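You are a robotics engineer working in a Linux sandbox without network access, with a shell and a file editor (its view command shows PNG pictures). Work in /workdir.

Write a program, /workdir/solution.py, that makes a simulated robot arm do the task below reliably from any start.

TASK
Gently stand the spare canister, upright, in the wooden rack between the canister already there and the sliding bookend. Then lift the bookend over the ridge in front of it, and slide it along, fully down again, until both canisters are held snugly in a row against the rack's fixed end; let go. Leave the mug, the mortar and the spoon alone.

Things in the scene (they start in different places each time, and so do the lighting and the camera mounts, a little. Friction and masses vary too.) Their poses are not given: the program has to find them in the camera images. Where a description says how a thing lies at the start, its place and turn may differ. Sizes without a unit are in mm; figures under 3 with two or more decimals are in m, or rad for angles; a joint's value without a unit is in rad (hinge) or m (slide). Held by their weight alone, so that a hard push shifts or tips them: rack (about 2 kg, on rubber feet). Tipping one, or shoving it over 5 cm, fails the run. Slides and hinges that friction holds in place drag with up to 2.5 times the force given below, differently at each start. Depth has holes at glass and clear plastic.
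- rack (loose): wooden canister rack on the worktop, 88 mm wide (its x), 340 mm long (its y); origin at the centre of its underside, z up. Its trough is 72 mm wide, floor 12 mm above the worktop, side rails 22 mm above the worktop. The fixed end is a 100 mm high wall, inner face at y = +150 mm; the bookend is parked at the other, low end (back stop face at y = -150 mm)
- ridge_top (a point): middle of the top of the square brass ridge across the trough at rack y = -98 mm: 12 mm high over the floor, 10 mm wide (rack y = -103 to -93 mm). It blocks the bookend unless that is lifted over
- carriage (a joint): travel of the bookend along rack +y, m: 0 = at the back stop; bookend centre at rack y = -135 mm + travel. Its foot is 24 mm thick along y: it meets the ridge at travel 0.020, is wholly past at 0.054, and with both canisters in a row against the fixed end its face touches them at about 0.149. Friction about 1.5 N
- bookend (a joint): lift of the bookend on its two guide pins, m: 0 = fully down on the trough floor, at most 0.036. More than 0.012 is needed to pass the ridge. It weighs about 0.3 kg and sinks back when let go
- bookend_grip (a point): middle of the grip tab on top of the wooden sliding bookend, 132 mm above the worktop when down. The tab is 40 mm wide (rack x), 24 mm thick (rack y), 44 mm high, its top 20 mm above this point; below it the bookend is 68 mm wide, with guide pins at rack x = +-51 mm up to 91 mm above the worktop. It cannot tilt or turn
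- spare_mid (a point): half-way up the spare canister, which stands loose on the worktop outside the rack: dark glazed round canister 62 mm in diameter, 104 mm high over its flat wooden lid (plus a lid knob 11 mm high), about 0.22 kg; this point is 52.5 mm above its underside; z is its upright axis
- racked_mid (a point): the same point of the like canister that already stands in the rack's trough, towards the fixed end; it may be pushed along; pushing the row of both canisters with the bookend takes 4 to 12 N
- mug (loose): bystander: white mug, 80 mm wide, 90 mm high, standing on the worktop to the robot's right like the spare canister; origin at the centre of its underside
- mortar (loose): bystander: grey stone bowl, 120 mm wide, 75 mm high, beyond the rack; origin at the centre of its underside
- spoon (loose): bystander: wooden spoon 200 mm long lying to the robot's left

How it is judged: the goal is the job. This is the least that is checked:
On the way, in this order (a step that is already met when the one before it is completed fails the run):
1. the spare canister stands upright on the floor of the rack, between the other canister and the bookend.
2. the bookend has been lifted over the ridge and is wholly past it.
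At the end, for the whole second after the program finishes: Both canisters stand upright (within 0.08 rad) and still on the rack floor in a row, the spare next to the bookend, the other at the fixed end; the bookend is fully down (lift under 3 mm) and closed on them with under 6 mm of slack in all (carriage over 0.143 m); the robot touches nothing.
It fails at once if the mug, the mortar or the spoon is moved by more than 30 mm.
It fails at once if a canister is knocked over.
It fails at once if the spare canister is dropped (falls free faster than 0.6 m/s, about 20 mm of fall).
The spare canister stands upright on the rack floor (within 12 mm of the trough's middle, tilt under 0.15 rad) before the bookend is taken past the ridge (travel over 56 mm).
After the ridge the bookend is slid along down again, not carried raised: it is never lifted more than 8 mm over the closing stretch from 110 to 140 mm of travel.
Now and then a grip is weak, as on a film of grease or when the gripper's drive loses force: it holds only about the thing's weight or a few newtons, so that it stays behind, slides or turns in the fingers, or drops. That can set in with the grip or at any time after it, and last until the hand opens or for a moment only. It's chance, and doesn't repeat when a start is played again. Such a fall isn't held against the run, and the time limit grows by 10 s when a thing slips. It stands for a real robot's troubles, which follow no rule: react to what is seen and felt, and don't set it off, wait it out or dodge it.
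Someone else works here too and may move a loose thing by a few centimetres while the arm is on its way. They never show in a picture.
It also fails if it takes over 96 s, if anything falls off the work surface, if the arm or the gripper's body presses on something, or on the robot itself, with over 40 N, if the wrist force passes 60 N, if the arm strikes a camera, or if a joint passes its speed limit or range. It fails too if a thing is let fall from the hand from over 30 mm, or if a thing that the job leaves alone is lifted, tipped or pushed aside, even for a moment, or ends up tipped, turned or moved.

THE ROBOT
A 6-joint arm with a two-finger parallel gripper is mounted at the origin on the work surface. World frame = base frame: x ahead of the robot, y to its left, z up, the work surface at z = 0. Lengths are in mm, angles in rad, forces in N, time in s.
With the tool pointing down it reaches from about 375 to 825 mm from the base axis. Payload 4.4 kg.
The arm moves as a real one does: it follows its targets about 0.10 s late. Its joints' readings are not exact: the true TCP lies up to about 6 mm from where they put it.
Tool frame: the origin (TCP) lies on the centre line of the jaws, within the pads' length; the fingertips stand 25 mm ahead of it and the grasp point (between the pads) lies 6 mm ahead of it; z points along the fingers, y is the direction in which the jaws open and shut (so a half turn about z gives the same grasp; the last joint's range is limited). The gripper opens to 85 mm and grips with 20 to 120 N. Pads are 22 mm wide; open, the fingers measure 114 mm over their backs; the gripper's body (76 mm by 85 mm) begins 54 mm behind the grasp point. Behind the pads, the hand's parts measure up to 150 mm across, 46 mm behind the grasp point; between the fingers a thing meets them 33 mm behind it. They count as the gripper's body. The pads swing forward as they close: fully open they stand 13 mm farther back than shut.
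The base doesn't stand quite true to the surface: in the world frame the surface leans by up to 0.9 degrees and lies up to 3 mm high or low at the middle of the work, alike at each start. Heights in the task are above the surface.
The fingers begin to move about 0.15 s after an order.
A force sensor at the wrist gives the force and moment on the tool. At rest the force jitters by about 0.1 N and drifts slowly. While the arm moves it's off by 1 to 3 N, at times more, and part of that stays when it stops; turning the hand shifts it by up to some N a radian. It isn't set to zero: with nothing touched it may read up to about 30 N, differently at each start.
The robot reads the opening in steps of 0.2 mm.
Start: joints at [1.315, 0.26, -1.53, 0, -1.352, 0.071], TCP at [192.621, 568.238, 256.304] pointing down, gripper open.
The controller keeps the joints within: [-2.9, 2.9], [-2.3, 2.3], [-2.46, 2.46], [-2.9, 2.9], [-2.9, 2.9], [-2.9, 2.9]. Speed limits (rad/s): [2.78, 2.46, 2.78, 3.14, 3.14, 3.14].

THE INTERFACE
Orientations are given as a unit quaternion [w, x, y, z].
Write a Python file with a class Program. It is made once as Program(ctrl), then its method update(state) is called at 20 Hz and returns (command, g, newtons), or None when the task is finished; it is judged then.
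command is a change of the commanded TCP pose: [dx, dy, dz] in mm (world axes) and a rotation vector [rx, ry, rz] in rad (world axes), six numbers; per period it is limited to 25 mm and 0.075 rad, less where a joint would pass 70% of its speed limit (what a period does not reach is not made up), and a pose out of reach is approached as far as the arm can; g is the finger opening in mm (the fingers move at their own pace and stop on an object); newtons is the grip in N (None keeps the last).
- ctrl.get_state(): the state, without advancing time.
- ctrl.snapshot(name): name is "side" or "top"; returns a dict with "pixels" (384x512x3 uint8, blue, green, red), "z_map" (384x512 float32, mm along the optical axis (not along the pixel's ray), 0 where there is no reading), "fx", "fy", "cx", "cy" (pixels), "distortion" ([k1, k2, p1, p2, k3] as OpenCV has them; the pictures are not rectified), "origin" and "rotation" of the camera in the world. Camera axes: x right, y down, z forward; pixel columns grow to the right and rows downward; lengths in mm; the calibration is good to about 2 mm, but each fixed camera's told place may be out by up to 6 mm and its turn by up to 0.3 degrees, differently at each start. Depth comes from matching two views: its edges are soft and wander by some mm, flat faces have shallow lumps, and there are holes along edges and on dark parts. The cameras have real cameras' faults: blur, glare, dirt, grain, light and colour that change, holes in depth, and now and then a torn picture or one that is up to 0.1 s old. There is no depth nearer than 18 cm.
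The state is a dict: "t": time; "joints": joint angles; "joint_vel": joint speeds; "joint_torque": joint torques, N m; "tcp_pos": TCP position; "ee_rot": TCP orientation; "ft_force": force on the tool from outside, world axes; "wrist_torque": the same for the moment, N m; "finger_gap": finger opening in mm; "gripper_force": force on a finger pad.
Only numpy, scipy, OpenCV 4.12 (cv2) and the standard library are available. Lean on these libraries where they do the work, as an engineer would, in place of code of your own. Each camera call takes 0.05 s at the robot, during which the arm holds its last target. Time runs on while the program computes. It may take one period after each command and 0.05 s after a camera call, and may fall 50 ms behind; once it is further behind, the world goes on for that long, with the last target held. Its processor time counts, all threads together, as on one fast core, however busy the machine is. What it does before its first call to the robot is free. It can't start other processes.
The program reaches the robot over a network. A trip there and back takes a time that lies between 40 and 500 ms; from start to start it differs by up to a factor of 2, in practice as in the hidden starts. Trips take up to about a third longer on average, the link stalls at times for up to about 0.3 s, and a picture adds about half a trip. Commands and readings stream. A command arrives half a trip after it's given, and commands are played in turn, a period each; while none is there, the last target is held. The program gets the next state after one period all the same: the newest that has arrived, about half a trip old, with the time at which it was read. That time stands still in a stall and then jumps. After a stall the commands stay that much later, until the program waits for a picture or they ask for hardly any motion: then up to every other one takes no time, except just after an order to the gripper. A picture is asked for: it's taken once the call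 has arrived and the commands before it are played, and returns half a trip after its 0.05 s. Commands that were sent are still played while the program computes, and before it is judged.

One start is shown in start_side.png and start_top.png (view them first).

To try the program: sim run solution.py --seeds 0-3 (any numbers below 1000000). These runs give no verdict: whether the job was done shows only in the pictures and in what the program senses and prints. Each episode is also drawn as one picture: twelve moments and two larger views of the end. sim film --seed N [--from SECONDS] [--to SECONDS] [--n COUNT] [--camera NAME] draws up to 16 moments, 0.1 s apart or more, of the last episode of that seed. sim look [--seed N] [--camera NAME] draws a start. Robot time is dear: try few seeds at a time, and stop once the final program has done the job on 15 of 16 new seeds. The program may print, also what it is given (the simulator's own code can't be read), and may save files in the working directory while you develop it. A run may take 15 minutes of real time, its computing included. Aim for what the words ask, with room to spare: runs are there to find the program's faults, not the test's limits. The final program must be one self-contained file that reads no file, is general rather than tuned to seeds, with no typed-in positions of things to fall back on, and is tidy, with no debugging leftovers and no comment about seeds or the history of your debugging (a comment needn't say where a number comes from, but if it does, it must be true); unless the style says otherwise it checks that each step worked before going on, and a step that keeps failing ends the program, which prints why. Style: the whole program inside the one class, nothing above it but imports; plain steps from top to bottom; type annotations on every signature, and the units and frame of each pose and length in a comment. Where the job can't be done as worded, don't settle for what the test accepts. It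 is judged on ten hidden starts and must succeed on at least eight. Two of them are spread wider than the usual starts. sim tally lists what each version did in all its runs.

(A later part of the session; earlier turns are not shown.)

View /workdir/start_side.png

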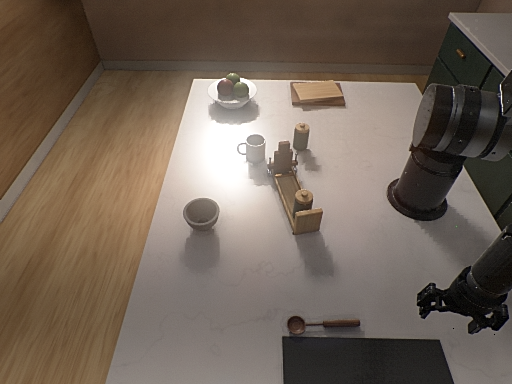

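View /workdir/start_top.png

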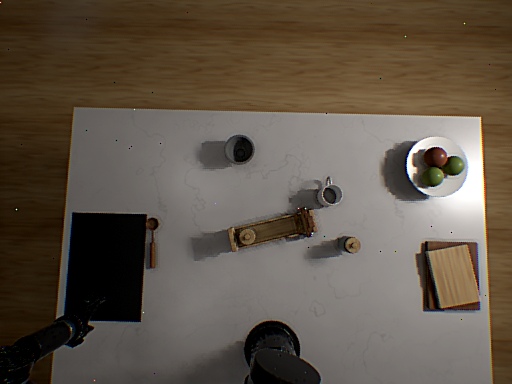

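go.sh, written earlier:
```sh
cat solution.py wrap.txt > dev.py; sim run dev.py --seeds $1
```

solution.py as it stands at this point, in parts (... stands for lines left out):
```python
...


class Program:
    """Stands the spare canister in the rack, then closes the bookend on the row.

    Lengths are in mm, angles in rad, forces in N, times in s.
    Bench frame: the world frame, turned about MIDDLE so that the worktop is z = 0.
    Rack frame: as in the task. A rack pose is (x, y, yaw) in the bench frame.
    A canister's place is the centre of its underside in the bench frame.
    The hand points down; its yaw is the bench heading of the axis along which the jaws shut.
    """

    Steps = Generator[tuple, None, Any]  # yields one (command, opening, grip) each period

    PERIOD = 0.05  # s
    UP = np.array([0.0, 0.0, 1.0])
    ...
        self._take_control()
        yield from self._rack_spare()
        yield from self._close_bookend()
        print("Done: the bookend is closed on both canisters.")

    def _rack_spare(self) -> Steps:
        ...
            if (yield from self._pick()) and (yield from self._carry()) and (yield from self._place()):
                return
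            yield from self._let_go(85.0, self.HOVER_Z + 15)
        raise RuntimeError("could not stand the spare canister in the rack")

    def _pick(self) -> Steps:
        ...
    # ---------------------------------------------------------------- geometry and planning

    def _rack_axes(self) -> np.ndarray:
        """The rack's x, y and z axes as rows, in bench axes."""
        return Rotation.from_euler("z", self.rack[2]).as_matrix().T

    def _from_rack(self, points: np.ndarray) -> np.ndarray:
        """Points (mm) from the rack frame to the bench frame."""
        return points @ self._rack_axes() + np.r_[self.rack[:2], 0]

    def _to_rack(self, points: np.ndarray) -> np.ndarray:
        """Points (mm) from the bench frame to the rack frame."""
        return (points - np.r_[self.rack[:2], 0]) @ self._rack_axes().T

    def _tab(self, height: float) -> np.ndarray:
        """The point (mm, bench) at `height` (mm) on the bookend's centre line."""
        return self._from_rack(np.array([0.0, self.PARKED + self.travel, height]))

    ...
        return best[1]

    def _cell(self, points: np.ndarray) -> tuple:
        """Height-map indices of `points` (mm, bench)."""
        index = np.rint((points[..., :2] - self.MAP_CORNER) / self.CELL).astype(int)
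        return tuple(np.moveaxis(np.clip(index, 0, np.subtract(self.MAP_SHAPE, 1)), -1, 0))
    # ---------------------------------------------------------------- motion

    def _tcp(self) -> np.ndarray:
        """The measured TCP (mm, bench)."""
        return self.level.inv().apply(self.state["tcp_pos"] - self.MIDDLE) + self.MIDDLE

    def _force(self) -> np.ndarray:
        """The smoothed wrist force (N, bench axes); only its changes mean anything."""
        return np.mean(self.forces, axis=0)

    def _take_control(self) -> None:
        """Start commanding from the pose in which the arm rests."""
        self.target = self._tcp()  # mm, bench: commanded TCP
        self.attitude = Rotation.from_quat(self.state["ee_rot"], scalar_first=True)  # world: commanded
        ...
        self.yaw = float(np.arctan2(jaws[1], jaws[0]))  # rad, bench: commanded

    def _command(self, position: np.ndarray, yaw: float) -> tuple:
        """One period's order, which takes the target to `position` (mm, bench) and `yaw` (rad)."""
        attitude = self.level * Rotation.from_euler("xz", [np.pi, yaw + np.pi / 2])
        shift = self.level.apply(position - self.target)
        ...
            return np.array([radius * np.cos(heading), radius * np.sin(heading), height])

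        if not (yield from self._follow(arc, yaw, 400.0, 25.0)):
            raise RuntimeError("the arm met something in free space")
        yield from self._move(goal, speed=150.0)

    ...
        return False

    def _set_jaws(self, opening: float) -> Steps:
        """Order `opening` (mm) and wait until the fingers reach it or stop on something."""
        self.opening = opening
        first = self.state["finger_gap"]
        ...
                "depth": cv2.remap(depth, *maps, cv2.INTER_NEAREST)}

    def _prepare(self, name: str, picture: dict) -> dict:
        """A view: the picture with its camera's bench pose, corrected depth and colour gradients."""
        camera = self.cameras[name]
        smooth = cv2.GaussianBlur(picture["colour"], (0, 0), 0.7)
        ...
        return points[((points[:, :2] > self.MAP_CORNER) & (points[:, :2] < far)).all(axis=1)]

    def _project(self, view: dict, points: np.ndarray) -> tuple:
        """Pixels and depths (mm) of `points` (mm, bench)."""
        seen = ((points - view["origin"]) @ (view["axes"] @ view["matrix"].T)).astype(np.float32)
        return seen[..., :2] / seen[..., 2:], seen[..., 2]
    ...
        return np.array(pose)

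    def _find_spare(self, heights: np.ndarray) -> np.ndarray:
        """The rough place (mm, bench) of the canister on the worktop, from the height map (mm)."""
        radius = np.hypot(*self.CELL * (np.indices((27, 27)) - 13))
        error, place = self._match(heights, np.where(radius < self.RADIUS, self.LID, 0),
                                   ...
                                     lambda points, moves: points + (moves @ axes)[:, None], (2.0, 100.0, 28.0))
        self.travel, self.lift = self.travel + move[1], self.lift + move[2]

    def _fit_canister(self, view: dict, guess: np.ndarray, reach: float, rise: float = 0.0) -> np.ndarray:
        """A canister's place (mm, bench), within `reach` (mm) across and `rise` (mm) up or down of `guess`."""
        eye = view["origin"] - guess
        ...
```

```bash
cd /workdir; cat > solution.py <<'E'
import itertools
from collections import deque
from typing import Any, Callable, Generator

import cv2
import numpy as np
from scipy import ndimage
from scipy.spatial.transform import Rotation


class Program:
    """Stands the spare canister in the rack, then closes the bookend on the row.

    Lengths are in mm, angles in rad, forces in N, times in s.
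    Bench frame: the world frame, turned about MIDDLE so that the worktop is z = 0.
    Rack frame: as in the task. The rack's pose is (x, y, yaw) in the bench frame.
    A canister's place is the centre of its underside.
    The hand points down; its yaw is the bench heading of the axis along which the jaws shut.

    The top camera finds things roughly. The side camera measures them, and is registered to
    the arm by the wrist, which it sees in the same pictures.
    """

    Steps = Generator[tuple, None, Any]  # yields one (command, opening, grip) each period

    PERIOD = 0.05  # s
    GRIP = 22.0  # N: light, so that the pads slide before anything is pressed hard
    TRIES = 4
    UP = np.array([0.0, 0.0, 1.0])
    MIDDLE = np.array([550.0, 0.0, 0.0])  # mm, world: about the middle of the arm's reach
    REACH = (375.0, 825.0)  # mm from the base axis
    MAP_CORNER = np.array([160.0, -660.0])  # mm, bench: first cell of the height map
    MAP_SHAPE = (190, 320)  # cells
    CELL = 4.0  # mm

    RADIUS = 31.0  # mm, of a canister
    LID = 104.0  # mm above a canister's underside
    FLOOR = 12.0  # mm, rack z of the trough's floor
    WALL = 150.0  # mm, rack y of the fixed end's face
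    PARKED = -135.0  # mm, rack y of the bookend's centre at travel 0
    ON_RIDGE = (20.0, 54.0)  # mm of travel over which the bookend overlaps the ridge
    CLOSED = 149.0  # mm of travel
    TAB = 24.0  # mm, thickness of the grip tab

    SAFE_Z = 205.0  # mm, bench z of the TCP with the fingertips above everything
    CAN_HOVER = 150.0  # mm, TCP above the underside of a canister that the open fingers clear
    CAN_GRIP = 95.0  # mm, TCP above the underside of a held canister
    CARRY = 14.0  # mm, bench z of the carried canister: low, so that it stays upright if it slips
    OVER_RAIL = 34.0  # mm, bench z of the carried canister as it crosses the side rail
    OVER_ALL = 170.0  # mm, bench z of the carried canister when no low route is clear
    BESIDE = 95.0  # mm, rack |x| at which the carried canister is raised over the rail
    TAB_GRIP = 149.0  # mm, bench z of the TCP on the tab of the lowered bookend
    HOP = 21.0  # mm, lift of the bookend over the ridge
    LANDING = 68.0  # mm of travel at which the bookend is set down again

    def __init__(self, ctrl: Any) -> None:
        self.ctrl = ctrl
        self.state = ctrl.get_state()
        self.forces = deque([self.state["ft_force"]], maxlen=4)  # N, world axes: the newest readings
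        self.level = Rotation.identity()  # bench axes to world axes
        self.cameras = {}  # by name: "origin" (mm, bench), "axes" (bench) and depth "scale"

        self.target = np.zeros(3)  # mm, bench: commanded TCP
        self.yaw = 0.0  # rad, bench: commanded hand yaw
        self.attitude = Rotation.identity()  # world: commanded hand orientation
        self.opening = 85.0  # mm: commanded jaw opening
        self.held = 0.0  # mm: width of what the jaws grip, 0 when empty

        self.rack = np.zeros(3)  # mm, mm, rad, bench
        self.spare = np.zeros(3)  # mm, bench
        self.row = []  # mm, rack y of the canisters in the trough, from the fixed end
        self.travel = 0.0  # mm, of the bookend
        self.lift = 0.0  # mm, of the bookend
        self.clutter = np.zeros((0, 3))  # mm, bench: points on whatever else stands on the worktop
        self.steps = self._job()

    def update(self, state: dict) -> tuple | None:
        self.state = state
        self.forces.append(state["ft_force"])
        try:
            return next(self.steps, None)
        except RuntimeError as reason:
            print(f"Stopped: {reason}.")
            return None

    # ------------------------------------------------------------------ the job

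    def _job(self) -> Steps:
        self._survey()
        self._take_control()
        yield from self._insist(self._rack_spare, "stand the spare canister in the rack")
        yield from self._insist(self._pass_ridge, "lift the bookend over the ridge")
        yield from self._insist(self._close_row, "close the bookend on the canisters")
        print("Done: the bookend is closed on both canisters.")

    def _insist(self, step: Callable[[], Steps], aim: str) -> Steps:
        """Repeat a step, which returns what went wrong or None, until it works."""
        for _ in range(self.TRIES):
            fault = yield from step()
            if fault is None:
                return
            print(f"Failed to {aim}: {fault}.")
        raise RuntimeError(f"could not {aim} in {self.TRIES} tries")

    def _rack_spare(self) -> Steps:
        """Pick, carry and place the spare; whatever happens, let go and see where it stands."""
        fault = (yield from self._pick()) or (yield from self._carry()) or (yield from self._place())
        if self.held:
            yield from self._set_down()
        yield from self._set_jaws(85.0)
        yield from self._move(self._at_height(max(self.spare[2], 0.0) + self.CAN_HOVER + 10), speed=150.0)
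        view = self._look(2)
        self._fit_rack(view, 8.0)
        self.spare = self._fit_canister(view, self.spare, 60.0, 24.0)
        x, y, z = self._to_rack(self.spare)
        if abs(x) < 9.0 and abs(z - self.FLOOR) < 6.0 and -60.0 < y < self.row[0]:
            self.row.append(y)
            return None
        if z < 6.0:
            self.spare[2] = 0.0
        return fault or "it does not stand on the trough's floor"

    def _pick(self) -> Steps:
        """Grip the spare and lift it clear of what it stands on."""
        yield from self._fly(self.spare + self.CAN_HOVER * self.UP, self._pick_yaw())
        for _ in range(self.TRIES):
            view = self._look(2, register=True)
            self.spare = self._fit_canister(view, self.spare, 70.0)
            if np.linalg.norm((self.spare - self._tcp())[:2]) < 7.0:
                break
            yield from self._move(self.spare + self.CAN_HOVER * self.UP, self._pick_yaw())
        else:
            return "it is not under the hand"
        self._fit_rack(view, 48.0)
        self._note_clutter(view)
        yield from self._move(self.spare + self.CAN_HOVER * self.UP, settle=False)
        if not (yield from self._move(self.spare + self.CAN_GRIP * self.UP, speed=60.0, limit=8.0)):
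            return "a finger met something on the way down"
        if not (yield from self._grasp(2 * self.RADIUS)):
            return "the jaws did not shut on it"
        height = self.CARRY if self.spare[2] == 0.0 else self.OVER_RAIL + 6
        yield from self._move(self._at_height(self.CAN_GRIP + height), speed=40.0)
        return self._check_hold(self._look(2))

    def _carry(self) -> Steps:
        """Take the spare to beside its slot and raise it above the rail, the jaws across the rack."""
        route, clear = self._plan_route()
        if not clear:
            yield from self._move(self._at_height(self.CAN_GRIP + self.OVER_ALL), settle=False)
        for corner in route:
            # With the jaws along the way the hand is narrow, and a canister that slips cannot topple.
            goal = np.r_[corner, self.target[2]]
            yield from self._move(self.target, self._heading(goal - self.target), settle=False)
            if not (yield from self._move(goal, speed=150.0, limit=9.0)):
                return "it slipped out or met something on the way"
        yield from self._move(self.target, self.rack[2], settle=False)
        yield from self._move(self._at_height(self.CAN_GRIP + self.OVER_RAIL), speed=60.0)
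        view = self._look(2, register=True)
        self._fit_rack(view, 40.0)
        return self._check_hold(view)

    def _place(self) -> Steps:
        """Bring the spare over the rail, centre it on the trough and lower it until it stands."""
        beside = self.target
        if not (yield from self._move(self.target + self._way_to_slot(), self.rack[2], speed=80.0, limit=6.0)):
            if self._gripping():
                yield from self._move(beside)
            return "it slipped on the way over the rail"
        for _ in range(self.TRIES):
            view = self._look(2, register=True)
            self._fit_rack(view, 20.0)
            self._check_hold(view)
            if not self._gripping():
                return "it slipped out over the trough"
            above = self.target + self._way_to_slot()
            yield from self._move(above, settle=False)
            floor = self._tcp()[2] - (self.spare[2] - self.FLOOR)  # mm, bench z of the TCP at touchdown
            if (yield from self._lower(floor)) < floor + 6.0:
                self.spare = np.r_[self._from_rack(np.array([0.0, self._slot(), 0.0]))[:2], self.FLOOR]
                self.held = 0.0
                return None
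            yield from self._move(above, speed=40.0)
        raise RuntimeError("the spare canister keeps landing on the rail")

    def _set_down(self) -> Steps:
        """Stand the spare on what is below the hand, if it is still in the jaws."""
        if self._gripping():
            self._check_hold(self._look(2))
            yield from self._lower(self._tcp()[2] - max(self.spare[2], 0.0))
        self.spare = np.r_[self._tcp()[:2], self.FLOOR / 2]

    def _check_hold(self, view: dict) -> str | None:
        """Measure the carried spare; returns what is wrong with the hold, if anything."""
        expected = self._tcp() - self.CAN_GRIP * self.UP
        self.spare = expected
        if not self._gripping():
            return "it slipped out of the jaws"
        self.spare = self._fit_canister(view, expected - 8 * self.UP, 8.0, 16.0)
        if expected[2] - self.spare[2] > 7.0 or self.state["gripper_force"] < self.GRIP / 3:
            return "it slips in the jaws"
        return None

    def _pass_ridge(self) -> Steps:
        """Grip the tab, lift the bookend, take it past the ridge and set it down with the jaws slack."""
        yield from self._reach_tab()
        fault = None
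        if self.travel < self.ON_RIDGE[1] + 4:
            fault = yield from self._hop()
            if self._gripping():
                rest = self.TAB_GRIP + (self._resting_lift() if fault else 0.0)
                yield from self._move(self._at_height(rest + 1.5), speed=30.0, steer=True)
        yield from self._set_jaws(self.TAB + 5)
        if fault:
            yield from self._move(self._at_height(self.SAFE_Z), speed=150.0)
            return fault
        view = self._look(2)
        self.lift = 0.0
        self._fit_rack(view, 12.0)
        self._fit_bookend(view, along=16.0)
        return None if self.travel > self.ON_RIDGE[1] + 4 else "it is not past the ridge"

    def _hop(self) -> Steps:
        """Lift the bookend by its tab and move it to the landing."""
        if not (yield from self._grasp(self.TAB)):
            return "the jaws did not shut on the tab"
        yield from self._move(self._at_height(self.TAB_GRIP + self.HOP), speed=40.0)
        self.travel, self.lift = self._hand_travel(), self.HOP / 2
        self._fit_bookend(self._look(2), up=16.0)
        if self.lift < self.HOP - 6.0:
            return "it stayed behind when lifted"
        goal = self.target + (self.LANDING - self.travel) * self._rack_axes()[1]
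        arrived = yield from self._move(goal, speed=35.0, limit=10.0, steer=True)
        self.travel = self._hand_travel()
        return None if arrived else "it slipped or caught on the ridge"

    def _reach_tab(self) -> Steps:
        """Measure the bookend from above it and lower the open jaws round its tab."""
        yield from self._fly(self._tab(self.SAFE_Z), self.rack[2] + np.pi / 2)
        for _ in range(self.TRIES):
            view = self._look(2, register=True)
            self._fit_rack(view, 40.0)
            self._fit_bookend(view, along=28.0, up=16.0)
            self.lift = self._resting_lift()
            self._fit_bookend(view, along=6.0)
            if np.linalg.norm((self._tab(0.0) - self._tcp())[:2]) < 15.0:
                break
            yield from self._move(self._tab(self.SAFE_Z), self.rack[2] + np.pi / 2)
        else:
            raise RuntimeError("the bookend is not under the hand")
        near_row = self.PARKED + self.travel > self.row[-1] - 65.0
        self.opening = self.TAB + (12.0 if near_row else 30.0)
        yield from self._move(self._tab(self.SAFE_Z - 10), self.rack[2] + np.pi / 2, settle=False)
        if not (yield from self._move(self._tab(self.TAB_GRIP + self.lift), speed=60.0, limit=10.0)):
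            raise RuntimeError("a finger met something beside the tab")

    def _close_row(self) -> Steps:
        """Push the lowered bookend with the slack jaws until the row is snug, let go and check."""
        if self.target[2] > self.TAB_GRIP + self.HOP:
            yield from self._reach_tab()
        along = self._rack_axes()[1]
        snug = self.WALL - 3 * self.RADIUS  # mm, rack y of the spare in the closed row
        origin = self.rack[:2]
        yield from self._move(self.target + max(self.CLOSED - 8 - self.travel, 0.0) * along,
                              speed=35.0, limit=20.0, steer=True)
        self.travel = self._hand_travel()
        self._measure_row(self._look(2))
        if np.linalg.norm(self.rack[:2] - origin) > 25.0:
            yield from self._withdraw()
            raise RuntimeError("the rack slides instead of the canisters")
        yield from self._move(self.target + np.clip(snug - self.row[1] + 2.5, 2.5, 20.0) * along,
                              speed=8.0, limit=12.0)
        yield from self._withdraw()
        self.travel = self.CLOSED
        self._measure_row(self._look(3))
        if self.row[1] < snug - 3.0 or self.travel < self.CLOSED - 5.0:
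            return "there is slack in the row"
        return None

    def _withdraw(self) -> Steps:
        """Ease off the tab and raise the hand clear."""
        yield from self._move(self.target - 2.5 * self._rack_axes()[1], settle=False)
        yield from self._move(self._at_height(self.SAFE_Z + 15), speed=100.0)

    def _measure_row(self, view: dict) -> None:
        """Measure the rack, the lowered bookend and both canisters, which it may have pushed along."""
        face = self.PARKED + self.travel + self.TAB / 2  # mm, rack y
        self.row = [max(self.row[0], face + 3 * self.RADIUS), max(self.row[1], face + self.RADIUS)]
        self._fit_rack(view, 28.0)
        self._fit_bookend(view, along=20.0)
        places = [self._fit_canister(view, self._from_rack(np.array([0.0, y, self.FLOOR])), 24.0) for y in self.row]
        self.row = list(self._to_rack(np.array(places))[:, 1])

    # ------------------------------------------------------------------ geometry and planning

    def _rack_axes(self) -> np.ndarray:
        """The rack's x, y and z axes as rows, in bench axes."""
        return Rotation.from_euler("z", self.rack[2]).as_matrix().T

    def _from_rack(self, points: np.ndarray) -> np.ndarray:
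        """Points (mm) from the rack frame to the bench frame."""
        return points @ self._rack_axes() + np.r_[self.rack[:2], 0]

    def _to_rack(self, points: np.ndarray) -> np.ndarray:
        """Points (mm) from the bench frame to the rack frame."""
        return (points - np.r_[self.rack[:2], 0]) @ self._rack_axes().T

    def _at_height(self, height: float) -> np.ndarray:
        """The commanded TCP (mm, bench) with its z set to `height` (mm)."""
        return np.r_[self.target[:2], height]

    def _heading(self, direction: np.ndarray) -> float:
        """The yaw (rad, bench) of `direction` (bench axes)."""
        return float(np.arctan2(direction[1], direction[0]))

    def _tab(self, height: float) -> np.ndarray:
        """The point (mm, bench) at `height` (mm) on the bookend's centre line."""
        return self._from_rack(np.array([0.0, self.PARKED + self.travel, height]))

    def _hand_travel(self) -> float:
        """The travel (mm) of a bookend whose tab is centred in the jaws."""
        return self._to_rack(self._tcp())[1] - self.PARKED

    def _resting_lift(self) -> float:
        """The lift (mm) to which the bookend sinks: it rests on the ridge only if it was got onto it."""
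        over_ridge = self.ON_RIDGE[0] < self.travel < self.ON_RIDGE[1] + 2
        return 12.0 if over_ridge and self.lift > 5.0 else 0.0

    def _slot(self) -> float:
        """Rack y (mm) at which the spare is stood: 20 mm short of the other canister."""
        return self.row[0] - 2 * self.RADIUS - 20.0

    def _way_to_slot(self) -> np.ndarray:
        """The level move (mm, bench axes) that brings the carried spare over its slot.

        Across the rack the jaws centre the canister, so the wrist is a second measure of where it is.
        """
        spare, hand = self._to_rack(self.spare), self._to_rack(self._tcp())
        return np.array([-(spare[0] + hand[0]) / 2, self._slot() - spare[1], 0.0]) @ self._rack_axes()

    def _cell(self, points: np.ndarray) -> tuple:
        """Height-map indices of `points` (mm, bench)."""
        index = np.rint((points[..., :2] - self.MAP_CORNER) / self.CELL).astype(int)
        return tuple(np.moveaxis(np.clip(index, 0, np.subtract(self.MAP_SHAPE, 1)), -1, 0))

    def _distance_map(self, above: float) -> np.ndarray:
        """Each cell's distance (mm) from the rack and clutter that reach over bench z `above` (mm)."""
        free = np.ones(self.MAP_SHAPE, bool)
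        free[self._cell(self.clutter[self.clutter[:, 2] > above])] = False
        for x0, x1, y0, y1, _, z1 in self._rack_boxes():
            if z1 > above:
                grid = np.meshgrid(np.arange(x0, x1, 2.0), np.arange(y0, y1, 2.0), 0.0)
                free[self._cell(self._from_rack(np.stack(grid, axis=-1)))] = False
        return self.CELL * ndimage.distance_transform_edt(free)

    def _plan_route(self) -> tuple[list, bool]:
        """Corners (mm, bench xy) of the best route from the spare to beside its slot; is it clear low down?"""
        start = self.spare[:2]
        x, y, _ = self._to_rack(self.spare)
        if abs(x) < self.BESIDE + 25 and abs(y - self._slot()) < 25.0:
            return [], True
        cells = self.MAP_CORNER + self.CELL * np.moveaxis(np.indices(self.MAP_SHAPE), 0, -1)
        radius = np.linalg.norm(cells, axis=2)
        room = np.min([self._distance_map(8.0) - self.RADIUS,  # mm to spare round the canister,
                       self._distance_map(70.0) - 48.0,  # the fingers
                       self._distance_map(125.0) - 70.0,  # and the knuckles
                       radius - self.REACH[0] + 40.0, self.REACH[1] - radius], axis=0).clip(-60.0, 70.0)
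        vias = cells[::4, ::4].reshape(-1, 1, 2)
        share = np.linspace(0, 1, 50)[:, None]
        options = []
        for side in (-1, 1):
            end = self._from_rack(np.array([side * self.BESIDE, self._slot(), 0.0]))[:2]
            paths = np.concatenate([start + share * (vias - start), vias + share * (end - vias)], axis=1)
            lengths = np.linalg.norm(np.gradient(paths, axis=1), axis=2)
            costs = (lengths * (1 + np.exp((35.0 - room[self._cell(paths)]) / 10.0))).sum(axis=1)
            best = costs.argmin()
            options.append((costs[best], vias[best, 0], end, room[self._cell(paths[best])].min()))
        _, via, end, least_room = min(options, key=lambda option: option[0])
        needless = min(np.linalg.norm(via - start), np.linalg.norm(via - end)) < 12.0
        return [end] if needless else [via, end], bool(least_room > 3.0)

    def _pick_yaw(self) -> float:
        """The hand yaw (rad) for the pick: along the route's first leg, if the open hand has room so."""
        route, _ = self._plan_route()
        wanted = self._heading(route[0] - self.spare[:2]) if route else self.rack[2]
        yaws = wanted + np.radians([0, 20, -20, 40, -40, 60, -60, 90])
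        ends = np.array([-1, 1])[:, None, None] * np.c_[np.cos(yaws), np.sin(yaws)]
        room = np.min([self._distance_map(above)[self._cell(self.spare[:2] + half_width * ends)]
                       for above, half_width in ((65.0, 50.0), (110.0, 66.0))], axis=(0, 1))
        return float(yaws[np.minimum(room, 32.0).argmax()])

    # ------------------------------------------------------------------ motion

    def _tcp(self) -> np.ndarray:
        """The measured TCP (mm, bench)."""
        return self.level.inv().apply(self.state["tcp_pos"] - self.MIDDLE) + self.MIDDLE

    def _force(self) -> np.ndarray:
        """The smoothed wrist force (N, bench axes); only its changes mean anything."""
        return self.level.inv().apply(np.mean(self.forces, axis=0))

    def _gripping(self) -> bool:
        """Whether the jaws still stand at the width of what they gripped."""
        return bool(self.held > 0 and abs(self.state["finger_gap"] - self.held) < 6.0)

    def _take_control(self) -> None:
        """Start commanding from the pose in which the arm rests."""
        self.target = self._tcp()
        self.attitude = Rotation.from_quat(self.state["ee_rot"], scalar_first=True)
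        self.yaw = self._heading(self.attitude.apply([0, 1, 0]))

    def _command(self, position: np.ndarray, yaw: float) -> tuple:
        """One period's order, which takes the target to `position` (mm, bench) and `yaw` (rad)."""
        attitude = self.level * Rotation.from_euler("xz", [np.pi, yaw + np.pi / 2])
        shift = self.level.apply(position - self.target)
        turn = (attitude * self.attitude.inv()).as_rotvec()
        self.target, self.yaw, self.attitude = position, yaw, attitude
        return np.r_[shift, turn], self.opening, self.GRIP

    def _nearest_yaw(self, yaw: float, position: np.ndarray) -> float:
        """Of the yaws (rad) half turns apart, the nearest that the last joint allows at `position` (mm, bench)."""
        options = yaw + np.pi * np.arange(-3, 4)
        last_joint = self._heading(position) - options - np.pi / 2
        options = options[np.abs(last_joint) < (1.7 if not self.held else 2.2)]
        return float(options[np.abs(options - self.yaw).argmin()])

    def _at_rest(self, tolerance: float) -> bool:
        """Whether the arm stands still at its commanded pose, within `tolerance` (mm)."""
        attitude = Rotation.from_quat(self.state["ee_rot"], scalar_first=True)
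        return bool(np.linalg.norm(self._tcp() - self.target) < tolerance
                    and (attitude * self.attitude.inv()).magnitude() < 0.02
                    and np.abs(self.state["joint_vel"]).max() < 0.03)

    def _move(self, goal: np.ndarray, yaw: float | None = None, speed: float = 100.0, limit: float = np.inf,
              settle: bool = True, steer: bool = False, swing: bool = False) -> Steps:
        """Go to `goal` (mm, bench) and `yaw` (rad) at up to `speed` (mm/s); returns whether it got there.

        It stops if the force changes by `limit` (N), and backs off, or if a carried thing is lost.
        `settle` waits for the arm to come to rest, `steer` works against its straying from the
        straight line, and `swing` takes an arc round the base instead of that line.
        """
        start, first_yaw = self.target, self.yaw
        last_yaw = first_yaw if yaw is None else self._nearest_yaw(yaw, goal)
        bend = self._heading(goal) - self._heading(start) if swing else 0.0
        unbent = Rotation.from_euler("z", -bend).apply(goal)
        length = np.hypot(np.linalg.norm(unbent - start), bend * np.hypot(*goal[:2]))
        duration = 1.5 * max(length / speed, abs(last_yaw - first_yaw) / 1.35, np.sqrt(length / 600))
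        periods = int(duration / self.PERIOD) + 1
        direction = (goal - start) / max(length, 1e-6)
        origin, free, trim = self._tcp(), self._force(), np.zeros(3)
        for i in range(1, periods + (40 if settle else 1)):
            share = min(i / periods, 1.0)
            share = share * share * (3 - 2 * share)
            if steer:
                gone = self._tcp() - origin
                trim = np.clip(trim - 0.05 * (gone - (gone @ direction) * direction), -4.0, 4.0)
            position = Rotation.from_euler("z", share * bend).apply(start + share * (unbent - start))
            yield self._command(position + trim, first_yaw + share * (last_yaw - first_yaw))
            if np.linalg.norm(self._force() - free) > limit:
                yield from self._move(self._tcp() - direction)
                return False
            if self.held and not self._gripping():
                return False
            if i > periods + 3 and self._at_rest(1.0 + 0.25 * (i - periods)):
                break
        return True

    def _fly(self, goal: np.ndarray, yaw: float) -> Steps:
        """Take the empty hand over everything to `goal` (mm, bench) and `yaw` (rad)."""
        if np.linalg.norm((goal - self.target)[:2]) > 40.0:
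            yield from self._move(self._at_height(max(self.target[2], self.SAFE_Z)), speed=200.0, settle=False)
            above = np.r_[goal[:2], max(goal[2], self.SAFE_Z)]
            if not (yield from self._move(above, yaw, speed=420.0, limit=25.0, settle=False, swing=True)):
                raise RuntimeError("the arm met something in free space")
        yield from self._move(goal, yaw, speed=150.0)

    def _lower(self, height: float) -> Steps:
        """Lower the held canister until it stands, at about TCP bench z `height` (mm); returns the z felt."""
        if self.target[2] > height + 4.0:
            if not (yield from self._move(self._at_height(height + 4.0), speed=25.0, limit=5.0)):
                return self._tcp()[2]
        free = self._force()[2]
        for _ in range(120):
            felt = self._tcp()[2]
            if self._force()[2] - free > 2.5 or felt < height - 5.0 or not self._gripping():
                break
            # The target leads the late readings by little, which bounds the force at touchdown.
            step = 0.17 if felt - self.target[2] < 3.0 else 0.02
            yield self._command(self.target - step * self.UP, self.yaw)
        yield self._command(self._at_height(felt), self.yaw)
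        return felt

    def _set_jaws(self, opening: float) -> Steps:
        """Order `opening` (mm) and wait until the fingers reach it or stop on something."""
        self.opening, self.held = opening, 0.0
        first = self.state["finger_gap"]
        gaps = {}  # mm, by the time of the reading
        for _ in range(50):
            yield self._command(self.target, self.yaw)
            gap = gaps[self.state["t"]] = self.state["finger_gap"]
            recent = list(gaps.values())[-4:]
            if abs(gap - opening) < 1.0 or (abs(gap - first) > 2.0 and np.ptp(recent) < 0.3):
                break

    def _grasp(self, width: float) -> Steps:
        """Shut the jaws; returns whether they stopped on something `width` (mm) wide."""
        yield from self._set_jaws(0.0)
        if abs(self.state["finger_gap"] - width) < 5.0:
            self.held = width
        return self._gripping()

    # ------------------------------------------------------------------ cameras

    def _shoot(self, name: str, count: int) -> dict:
        """`count` pictures merged and rectified, with the told pose (mm, world); depth in mm or NaN."""
        shots = [self.ctrl.snapshot(name) for _ in range(count)]
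        self.state = self.ctrl.get_state()
        shot = shots[0]
        matrix = np.array([[shot["fx"], 0, shot["cx"]], [0, shot["fy"], shot["cy"]], [0, 0, 1]])
        maps = cv2.initUndistortRectifyMap(matrix, shot["distortion"], None, matrix,
                                           shot["z_map"].shape[::-1], cv2.CV_32FC1)
        depths = np.array([s["z_map"] for s in shots])
        with np.errstate(invalid="ignore"):
            depth = depths.sum(axis=0) / (depths > 0).sum(axis=0, dtype=np.float32)
        colours = np.array([s["pixels"] for s in shots], np.float32)
        colour = colours.mean(axis=0) if count < 3 else colours[0].clip(colours[1:].min(axis=0), colours[1:].max(axis=0))
        return {"matrix": matrix, "origin": np.array(shot["origin"]),
                "axes": Rotation.from_quat(shot["rotation"], scalar_first=True).as_matrix(),
                "colour": cv2.remap(colour, *maps, cv2.INTER_CUBIC),
                "depth": cv2.remap(depth, *maps, cv2.INTER_NEAREST)}

    def _prepare(self, name: str, picture: dict) -> dict:
        """A view: the picture with its camera's bench pose, corrected depth and colour gradients."""
        camera = self.cameras[name]
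        smooth = cv2.GaussianBlur(picture["colour"], (0, 0), 0.7)
        smooth /= cv2.blur(smooth, (25, 25)) + 20
        grey = smooth.mean(axis=2, keepdims=True)
        smooth = 0.58 * grey + 3.0 * (smooth - grey)  # hue counts more than brightness, as shadows lack it
        return {**picture, **camera, "depth": picture["depth"] * camera["scale"],
                "slopes": [cv2.Sobel(smooth, -1, dx, 1 - dx, ksize=1) for dx in (1, 0)]}

    def _look(self, count: int, register: bool = False) -> dict:
        """A fresh side view from `count` pictures; `register` first lines the camera up with the arm."""
        view = self._prepare("side", self._shoot("side", count))
        if register:
            shift = -self._fit_wrist(view)  # mm, bench axes
            view["origin"] = self.cameras["side"]["origin"] = view["origin"] + shift
            self.spare, self.clutter, self.rack = self.spare + shift, self.clutter + shift, self.rack + shift
        return view

    def _cloud(self, view: dict) -> np.ndarray:
        """The view's depth as points (mm, in the frame of its pose) over the height map's area."""
        rows, columns = np.nonzero(view["depth"] > 0)
        rays = np.c_[columns, rows, np.ones(len(rows))] @ np.linalg.inv(view["matrix"]).T
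        points = (rays * view["depth"][rows, columns, None]) @ view["axes"].T + view["origin"]
        far_corner = self.MAP_CORNER + self.CELL * np.array(self.MAP_SHAPE)
        return points[((points[:, :2] > self.MAP_CORNER) & (points[:, :2] < far_corner)).all(axis=1)]

    def _project(self, view: dict, points: np.ndarray) -> tuple[np.ndarray, np.ndarray]:
        """Pixels and depths (mm) of `points` (mm, bench)."""
        seen = ((points - view["origin"]) @ (view["axes"] @ view["matrix"].T)).astype(np.float32)
        return seen[..., :2] / seen[..., 2:], seen[..., 2]

    def _level_camera(self, name: str, picture: dict) -> np.ndarray:
        """Set a camera's bench pose and depth scale by the worktop; returns the normal it saw (world)."""
        points = self._cloud(picture) - self.MIDDLE
        points = points[(np.abs(points) < [250, 400, 35]).all(axis=1)]
        design = np.c_[points[:, :2], np.ones(len(points))]
        flat = np.ones(len(points), bool)
        for _ in range(5):
            plane = np.linalg.lstsq(design[flat], points[flat, 2], rcond=None)[0]
            error = points[:, 2] - design @ plane
            flat = np.abs(error) < 2.2 * error[flat].std()
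        normal = np.r_[-plane[:2], 1.0]
        turn = Rotation.align_vectors([self.UP], [normal])[0]
        origin = turn.apply(picture["origin"] - self.MIDDLE) + self.MIDDLE
        self.cameras[name] = {"origin": origin, "axes": turn.as_matrix() @ picture["axes"],
                              "scale": float(origin[2] / (origin[2] - plane[2]))}
        return normal

    # ------------------------------------------------------------------ finding things

    def _survey(self) -> None:
        """Level the cameras, then find the rack, the bookend, both canisters and the clutter."""
        pictures = {name: self._shoot(name, 3) for name in ("top", "side")}
        normal = np.mean([self._level_camera(name, picture) for name, picture in pictures.items()], axis=0)
        self.level = Rotation.align_vectors([normal], [self.UP])[0]
        top, side = (self._prepare(name, picture) for name, picture in pictures.items())

        points = self._cloud(top)
        heights = np.full(self.MAP_SHAPE, np.nan, np.float32)
        np.fmax.at(heights, self._cell(points), points[:, 2].clip(0, 170))
        self.travel, self.row = self.ON_RIDGE[0] / 2, [self.WALL - 1.5 * self.RADIUS]  # for the search
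        self.rack, self.spare = self._find_rack(heights), self._find_spare(heights)
        self._note_clutter(top)

        rough = self.spare
        self._fit_rack(side, 24.0)
        self._fit_bookend(side, along=16.0)
        racked = self._fit_canister(side, self._from_rack(np.array([0.0, self.row[0], self.FLOOR])), 36.0)
        self.row = [self._to_rack(racked)[1]]
        self.spare = self._fit_canister(side, rough, 24.0)
        self.clutter = self.clutter + (self.spare - rough)

    def _note_clutter(self, view: dict) -> None:
        """Add what a view shows on the worktop, other than the rack, the spare and the hand over it."""
        depth = np.nan_to_num(view["depth"])
        smeared = cv2.morphologyEx(depth, cv2.MORPH_GRADIENT, np.ones((3, 3), np.uint8)) > 60.0
        points = self._cloud({**view, "depth": np.where(smeared, 0.0, depth)})
        points = points[(points[:, 2] > 16.0) & (points[:, 2] < 125.0)]
        on_rack = (np.abs(self._to_rack(points)[:, :2]) < [70.0, 185.0]).all(axis=1)
        on_spare = np.linalg.norm((points - self.spare)[:, :2], axis=1) < self.RADIUS + 22.0
        self.clutter = np.vstack([self.clutter, points[~on_rack & ~on_spare]])

    def _match(self, heights: np.ndarray, template: np.ndarray, mask: np.ndarray) -> tuple[float, np.ndarray]:
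        """The least relative error of a centred height template (mm) on the map, and where (mm, bench xy)."""
        known, values = np.isfinite(heights).astype(np.float32), np.nan_to_num(heights)
        mask, template = mask.astype(np.float32), template.astype(np.float32)
        seen, cross, own, count = (cv2.filter2D(image, -1, kernel, borderType=cv2.BORDER_CONSTANT)
                                   for image, kernel in ((values ** 2, mask), (values, mask * template),
                                                         (known, mask * template ** 2), (known, mask)))
        error = np.where(count > 0.4 * mask.sum(), (seen - 2 * cross + own + 1e4) / (own + 1e4), np.inf)
        best = np.unravel_index(error.argmin(), error.shape)
        return float(np.sqrt(error[best])), self.MAP_CORNER + self.CELL * np.array(best)

    def _find_rack(self, heights: np.ndarray) -> np.ndarray:
        """The rack's rough pose (mm, mm, rad, bench) from the height map (mm)."""
        offsets = self.CELL * (np.indices((95, 95)) - 47)
        results = []
        for yaw in np.radians(np.arange(-180, 180, 5)):
            x = offsets[0] * np.cos(yaw) + offsets[1] * np.sin(yaw)
            y = offsets[1] * np.cos(yaw) - offsets[0] * np.sin(yaw)
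            template = np.zeros_like(x)
            for x0, x1, y0, y1, _, z1 in self._rack_boxes():
                template[(x > x0) & (x < x1) & (y > y0) & (y < y1) & (template < z1)] = z1
            template = cv2.GaussianBlur(template, (0, 0), 1.0)
            error, place = self._match(heights, template, (np.abs(x) < 62) & (np.abs(y) < 182))
            results.append((error, *place, yaw))
        error, *pose = min(results)
        if error > 0.7:
            raise RuntimeError("the rack is not to be seen")
        return np.array(pose)

    def _find_spare(self, heights: np.ndarray) -> np.ndarray:
        """The rough place (mm, bench) of the canister on the worktop, from the height map (mm)."""
        cells = self.MAP_CORNER + self.CELL * np.moveaxis(np.indices(self.MAP_SHAPE), 0, -1)
        in_rack = (np.abs(self._to_rack(np.dstack([cells, np.zeros(self.MAP_SHAPE)]))[..., :2]) < [50, 175]).all(axis=2)
        radius = np.hypot(*self.CELL * (np.indices((27, 27)) - 13))
        error, place = self._match(np.where(in_rack, 0, heights), np.where(radius < self.RADIUS, self.LID, 0),
                                   (radius < 26) | ((radius > 38) & (radius < 50)))
        if error > 0.45:
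            raise RuntimeError("the spare canister is not to be seen")
        return np.r_[place, 0.0]

    def _rack_boxes(self) -> np.ndarray:
        """The rack and its load as boxes, rows of (x0, x1, y0, y1, z0, z1) (mm, rack frame)."""
        y, z = self.PARKED + self.travel, self.lift
        frame = [[-44, 44, -168, 168, 0, 12], [-44, -36, -150, 150, 12, 22], [36, 44, -150, 150, 12, 22],
                 [-44, 44, 150, 168, 0, 100], [-44, 44, -168, -150, 0, 40]]
        bookend = [[-34, 34, y - 11, y + 11, z + 12, z + 108], [-20, 20, y - 11, y + 11, z + 108, z + 151],
                   [-58, 58, y - 10, y + 10, z + 40, z + 55]]
        canisters = [[-a, a, centre - b, centre + b, 12, 116] for centre in self.row for a, b in ((29, 16), (16, 29))]
        return np.array(frame + bookend + canisters, float)

    def _unhidden(self, view: dict, points: np.ndarray, boxes: np.ndarray) -> np.ndarray:
        """Which of `points` the `boxes` (both mm, rack frame) leave in sight of the camera."""
        rays = (self._to_rack(view["origin"]) - points)[:, None]
        low, high = (boxes[:, 0::2] + 0.5 - points[:, None]) / rays, (boxes[:, 1::2] - 0.5 - points[:, None]) / rays
        enter, leave = np.minimum(low, high).max(axis=2), np.maximum(low, high).min(axis=2)
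        return ~((enter < leave) & (leave > 0)).any(axis=1)

    def _rack_model(self, view: dict, lines: list, faces: list) -> tuple[np.ndarray, np.ndarray, np.ndarray]:
        """A model (see _fit) of the visible parts of edge `lines` and `faces` points (mm, rack frame)."""
        edges, directions = [], []
        for a, b in np.array(lines, float):
            length = np.linalg.norm(b - a)
            count = int(length / 4)
            edges += [a + (i + 0.5) / count * (b - a) for i in range(count)]
            directions += [(b - a) / length] * count
        edges, directions, faces = np.array(edges), np.array(directions), np.array(faces, float)
        shown, facing = (self._unhidden(view, points, self._rack_boxes()) for points in (edges, faces))
        return self._from_rack(edges[shown]), directions[shown] @ self._rack_axes(), self._from_rack(faces[facing])

    def _ring(self, view: dict, centre: np.ndarray, radius: float, angles: Any, heights: Any) -> np.ndarray:
        """Points (mm, bench) on an upright cylinder round `centre`; angle 0 (rad) faces the camera."""
        angles, heights = np.meshgrid(self._heading(view["origin"] - centre) + np.asarray(angles), heights)
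        return centre + np.stack([radius * np.cos(angles), radius * np.sin(angles), heights], axis=-1).reshape(-1, 3)

    def _fit_wrist(self, view: dict) -> np.ndarray:
        """How far (mm, bench axes, level) from the measured TCP the camera sees the tool's axis."""
        tcp = self._tcp()
        edges, faces = [], []
        for radius, heights in ((36.0, np.arange(110, 145, 3)), (29.5, np.arange(172, 208, 3))):  # mm: hand, wrist
            edges.append(self._ring(view, tcp, radius, (-1.54, 1.54), heights))
            faces.append(self._ring(view, tcp, radius - 2.0, np.linspace(-0.6, 0.6, 5), heights[2::2]))
        edges = np.vstack(edges)
        return self._fit(view, "wrist", (edges, np.tile(self.UP, (len(edges), 1)), np.vstack(faces)), (24.0, 24.0, 0.0))

    def _fit_canister(self, view: dict, guess: np.ndarray, reach: float, up: float = 0.0) -> np.ndarray:
        """A canister's place (mm, bench), within `reach` (mm) across and `up` (mm) above or below `guess`."""
        front = np.linspace(-1.3, 1.3, 20)
        rims = np.vstack([self._ring(view, guess, 28.5, np.pi + 1.2 * front, self.LID),
                          self._ring(view, guess, 29.0, front, self.LID - 8.0),
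                          self._ring(view, guess, 28.0, front, 2.0)])
        tangents = np.cross(self.UP, rims - guess) / 28.5
        flanks = self._ring(view, guess, 29.5, (-1.54, 1.54), np.arange(10, 92, 5))
        edges, directions = np.vstack([rims, flanks]), np.vstack([tangents, np.tile(self.UP, (len(flanks), 1))])
        faces = np.vstack([self._ring(view, guess, 17.0, np.arange(12) * np.pi / 6, self.LID),
                           self._ring(view, guess, 28.0, np.linspace(-0.6, 0.6, 5), np.arange(16, 92, 10))])
        boxes = self._rack_boxes()
        centre = self._to_rack(guess)
        itself = (np.abs(boxes[:, 2:4].mean(axis=1) - centre[1]) < self.RADIUS) & (boxes[:, 5] == self.FLOOR + self.LID)
        shown, facing = (self._unhidden(view, self._to_rack(points), boxes[~itself]) for points in (edges, faces))
        return guess + self._fit(view, "canister", (edges[shown], directions[shown], faces[facing]), (reach, reach, up))

    def _fit_rack(self, view: dict, reach: float) -> None:
        """Measure the rack's pose, within `reach` (mm) of the last."""
        lines = [((-44, y, z), (44, y, z)) for y, z in ((168, 100), (150, 100), (168, 0), (-168, 40))]
        y, z = self.PARKED + self.travel, self.lift
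        for x in (-44, 44):
            lines += [((x, -100, 22), (x, 150, 22)), ((x, -100, 2), (x, 150, 2)), ((x, 168, 2), (x, 168, 100)),
                      ((x, 150, 22), (x, 150, 100)), ((x, 150, 100), (x, 168, 100))]
        lines += [((x, y + dy, z + 60), (x, y + dy, z + 108)) for x in (-34, 34) for dy in (-11, 11)]
        faces = [*itertools.product((-30, -10, 10, 30), (168,), range(20, 81, 12)),
                 *itertools.product((-30, -10, 10, 30), (159,), (100,)),
                 *itertools.product((-20, 0, 20), range(-70, 50, 20), (12,))]
        lever = 150.0  # mm: turns are searched as arcs of this radius
        centre = np.r_[self.rack[:2], 0]

        def place(points: np.ndarray, moves: np.ndarray) -> np.ndarray:
            """`points` (mm, bench) after each of the rack's `moves` (mm: bench x, y and arc)."""
            turns = Rotation.from_euler("z", moves[:, 2:] / lever).as_matrix()
            return (points - centre) @ turns.transpose(0, 2, 1) + centre + moves[:, None] * [1, 1, 0]

        move = self._fit(view, "rack", self._rack_model(view, lines, faces), (reach, reach, min(reach, 20.0)), place)
        self.rack = self.rack + move / [1, 1, lever]

    def _fit_bookend(self, view: dict, along: float = 0.0, up: float = 0.0) -> None:
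        """Measure the bookend's travel, within `along` (mm) of the last, and its lift, within `up` (mm)."""
        lines = [((-18, y, 151), (18, y, 151)) for y in (-11, 11)]
        for s in (-1, 1):
            lines += [((34 * s, y, 60), (34 * s, y, 108)) for y in (-11, 11)]
            lines += [((20 * s, y, 108), (20 * s, y, 151)) for y in (-11, 11)]
            lines += [((20 * s, -11, 151), (20 * s, 11, 151)), ((34 * s, -11, 108), (34 * s, 11, 108)),
                      ((20 * s, -11, 108), (34 * s, -11, 108))]
        faces = [*itertools.product((-22, -11, 0, 11, 22), (11,), range(45, 101, 11)),
                 *itertools.product((-10, 0, 10), (11,), (125, 135))]
        centre = np.array([0.0, self.PARKED + self.travel, self.lift])
        model = self._rack_model(view, list(lines + centre), list(faces + centre))
        axes = self._rack_axes()
        move = self._fit(view, "bookend", model, (1.5, along, up), lambda points, moves: points + (moves @ axes)[:, None])
        self.travel, self.lift = self.travel + move[1], self.lift + move[2]

    def _fit(self, view: dict, name: str, model: tuple, reach: tuple,
             place: Callable = lambda points, moves: points + moves[:, None]) -> np.ndarray:
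        """The move (mm), within `reach` (mm) on each axis, that best lays a model on a view.

        A model is points on a thing's edges, the edges' directions and points on its faces (mm,
        bench); place(points, moves) moves them. Edges score by the colour change across them, faces
        by their agreement with the depth. The search runs on ever finer grids.
        """
        edges, directions, faces = model
        tangents = self._project(view, edges + directions)[0] - self._project(view, edges)[0]
        tangents /= np.linalg.norm(tangents, axis=1, keepdims=True)
        best = np.zeros(3)
        for step, span in ((4.0, np.inf), (1.5, 4.5), (0.5, 1.5)):
            counts = (np.minimum(reach, span) // step).astype(int)
            moves = best + step * np.array(list(itertools.product(*(range(-n, n + 1) for n in counts))))
            pixels = self._project(view, place(edges, moves))[0]
            right, down = (cv2.remap(slope, pixels, None, cv2.INTER_CUBIC) for slope in view["slopes"])
            across = right * tangents[:, 1:] - down * tangents[:, :1]
            contrast = np.log1p(np.linalg.norm(across, axis=2) / 0.25).mean(axis=1)
            pixels, expected = self._project(view, place(faces, moves))
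            error = cv2.remap(view["depth"], pixels, None, cv2.INTER_LINEAR) - expected
            score = contrast + 0.7 * np.nan_to_num(1 / (1 + (error / 8.0) ** 2), nan=0.3).mean(axis=1)
            best = moves[score.argmax()]
        self.sc = score.max(), contrast[score.argmax()]
        if score.max() < 0.7:
            raise RuntimeError(f"the {name} is not to be seen where it should be")
        return best
E
python3 - <<'E'
s=open('wrap.txt').read()
a=s.index("    def _fit(s, view");b=s.index("    def _fit_canister")
s=s[:a]+'''    def _fit(s, view, name, model, reach, place=lambda p, m: p + m[:, None]):
        r = super()._fit(view, name, model, reach, place)
        s.V.append((s.state['t'], view['colour'].clip(0, 255).astype(np.uint8), s._project(view, place(model[0], r[None])[0])[0])); s.sc = np.array(s.sc) * 10
        if name == 'wrist': s.say('wrist', r, s.sc)
        return r
'''+s[b:]
s=s.replace("_follow","_move").replace("_creep","_lower").replace("'creep'","'lower', a[0]").replace("s.say('can', r, 'inrack', s._to_rack(r), 'tcp-can', s._tcp() - r, s.sc)","d=s._tcp()-r; s.say('can', r, 'inrack', s._to_rack(r), 'tcp-can jaw/perp/z', np.array([d[0]*np.cos(s.yaw)+d[1]*np.sin(s.yaw),-d[0]*np.sin(s.yaw)+d[1]*np.cos(s.yaw),d[2]]), s.sc)")
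s=s.replace("r = yield from super()._move(*a, **k); s.say(","r = yield from super()._move(*a, **k); k.get('settle',True) and s.say(")
open('wrap.txt','w').write(s)
E
sh go.sh 0; cat logs/50135.txt; python3 plot.py 50135
```

View /workdir/pics/p.png

View /workdir/pics/v.png

```text
seed 0: stopped at 78.18 s: the program stopped with an error, or used up its computing time (78.18 s, 4.22 s of it while the program computed)
  peaks (forces smoothed over 0.04 s; joint_speed as a share of its limit): {'wrist_N': 18.23, 'joint_speed': 0.41}
  printed:
    Traceback (most recent call last):
      File "/workdir/dev.py", line 803, in update
        _pk.dump(dict(L=np.array(s.L), V=s.V, E=s.E, shots=s.ctrl.shots, state=st), open('logs/%s.pkl' % k, 'wb')); print('log', k)
        ~~~~~~~~^^^^^^^^^^^^^^^^^^^^^^^^^^^^^^^^^^^^^^^^^^^^^^^^^^^^^^^^^^^^^^^^^^^^^^^^^^^^^^^^^^^^^^^^^^^^^^^^^^
    OSError: [Errno 27] File too large
    Failed to stand the spare canister in the rack: it slips in the jaws.
    Failed to stand the spare canister in the rack: it slips in the jaws.
    Done: the bookend is closed on both canisters.
seed 0 drawn, picture: /workdir/pics/film_8_0.png
1 run
cat: logs/50135.txt: No such file or directory
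Traceback (most recent call last):
  File "/workdir/plot.py", line 2, in <module>
    d=pickle.load(open('logs/%s.pkl'%sys.argv[1],'rb'));L=d['L']
_pickle.UnpicklingError: pickle data was truncated
```

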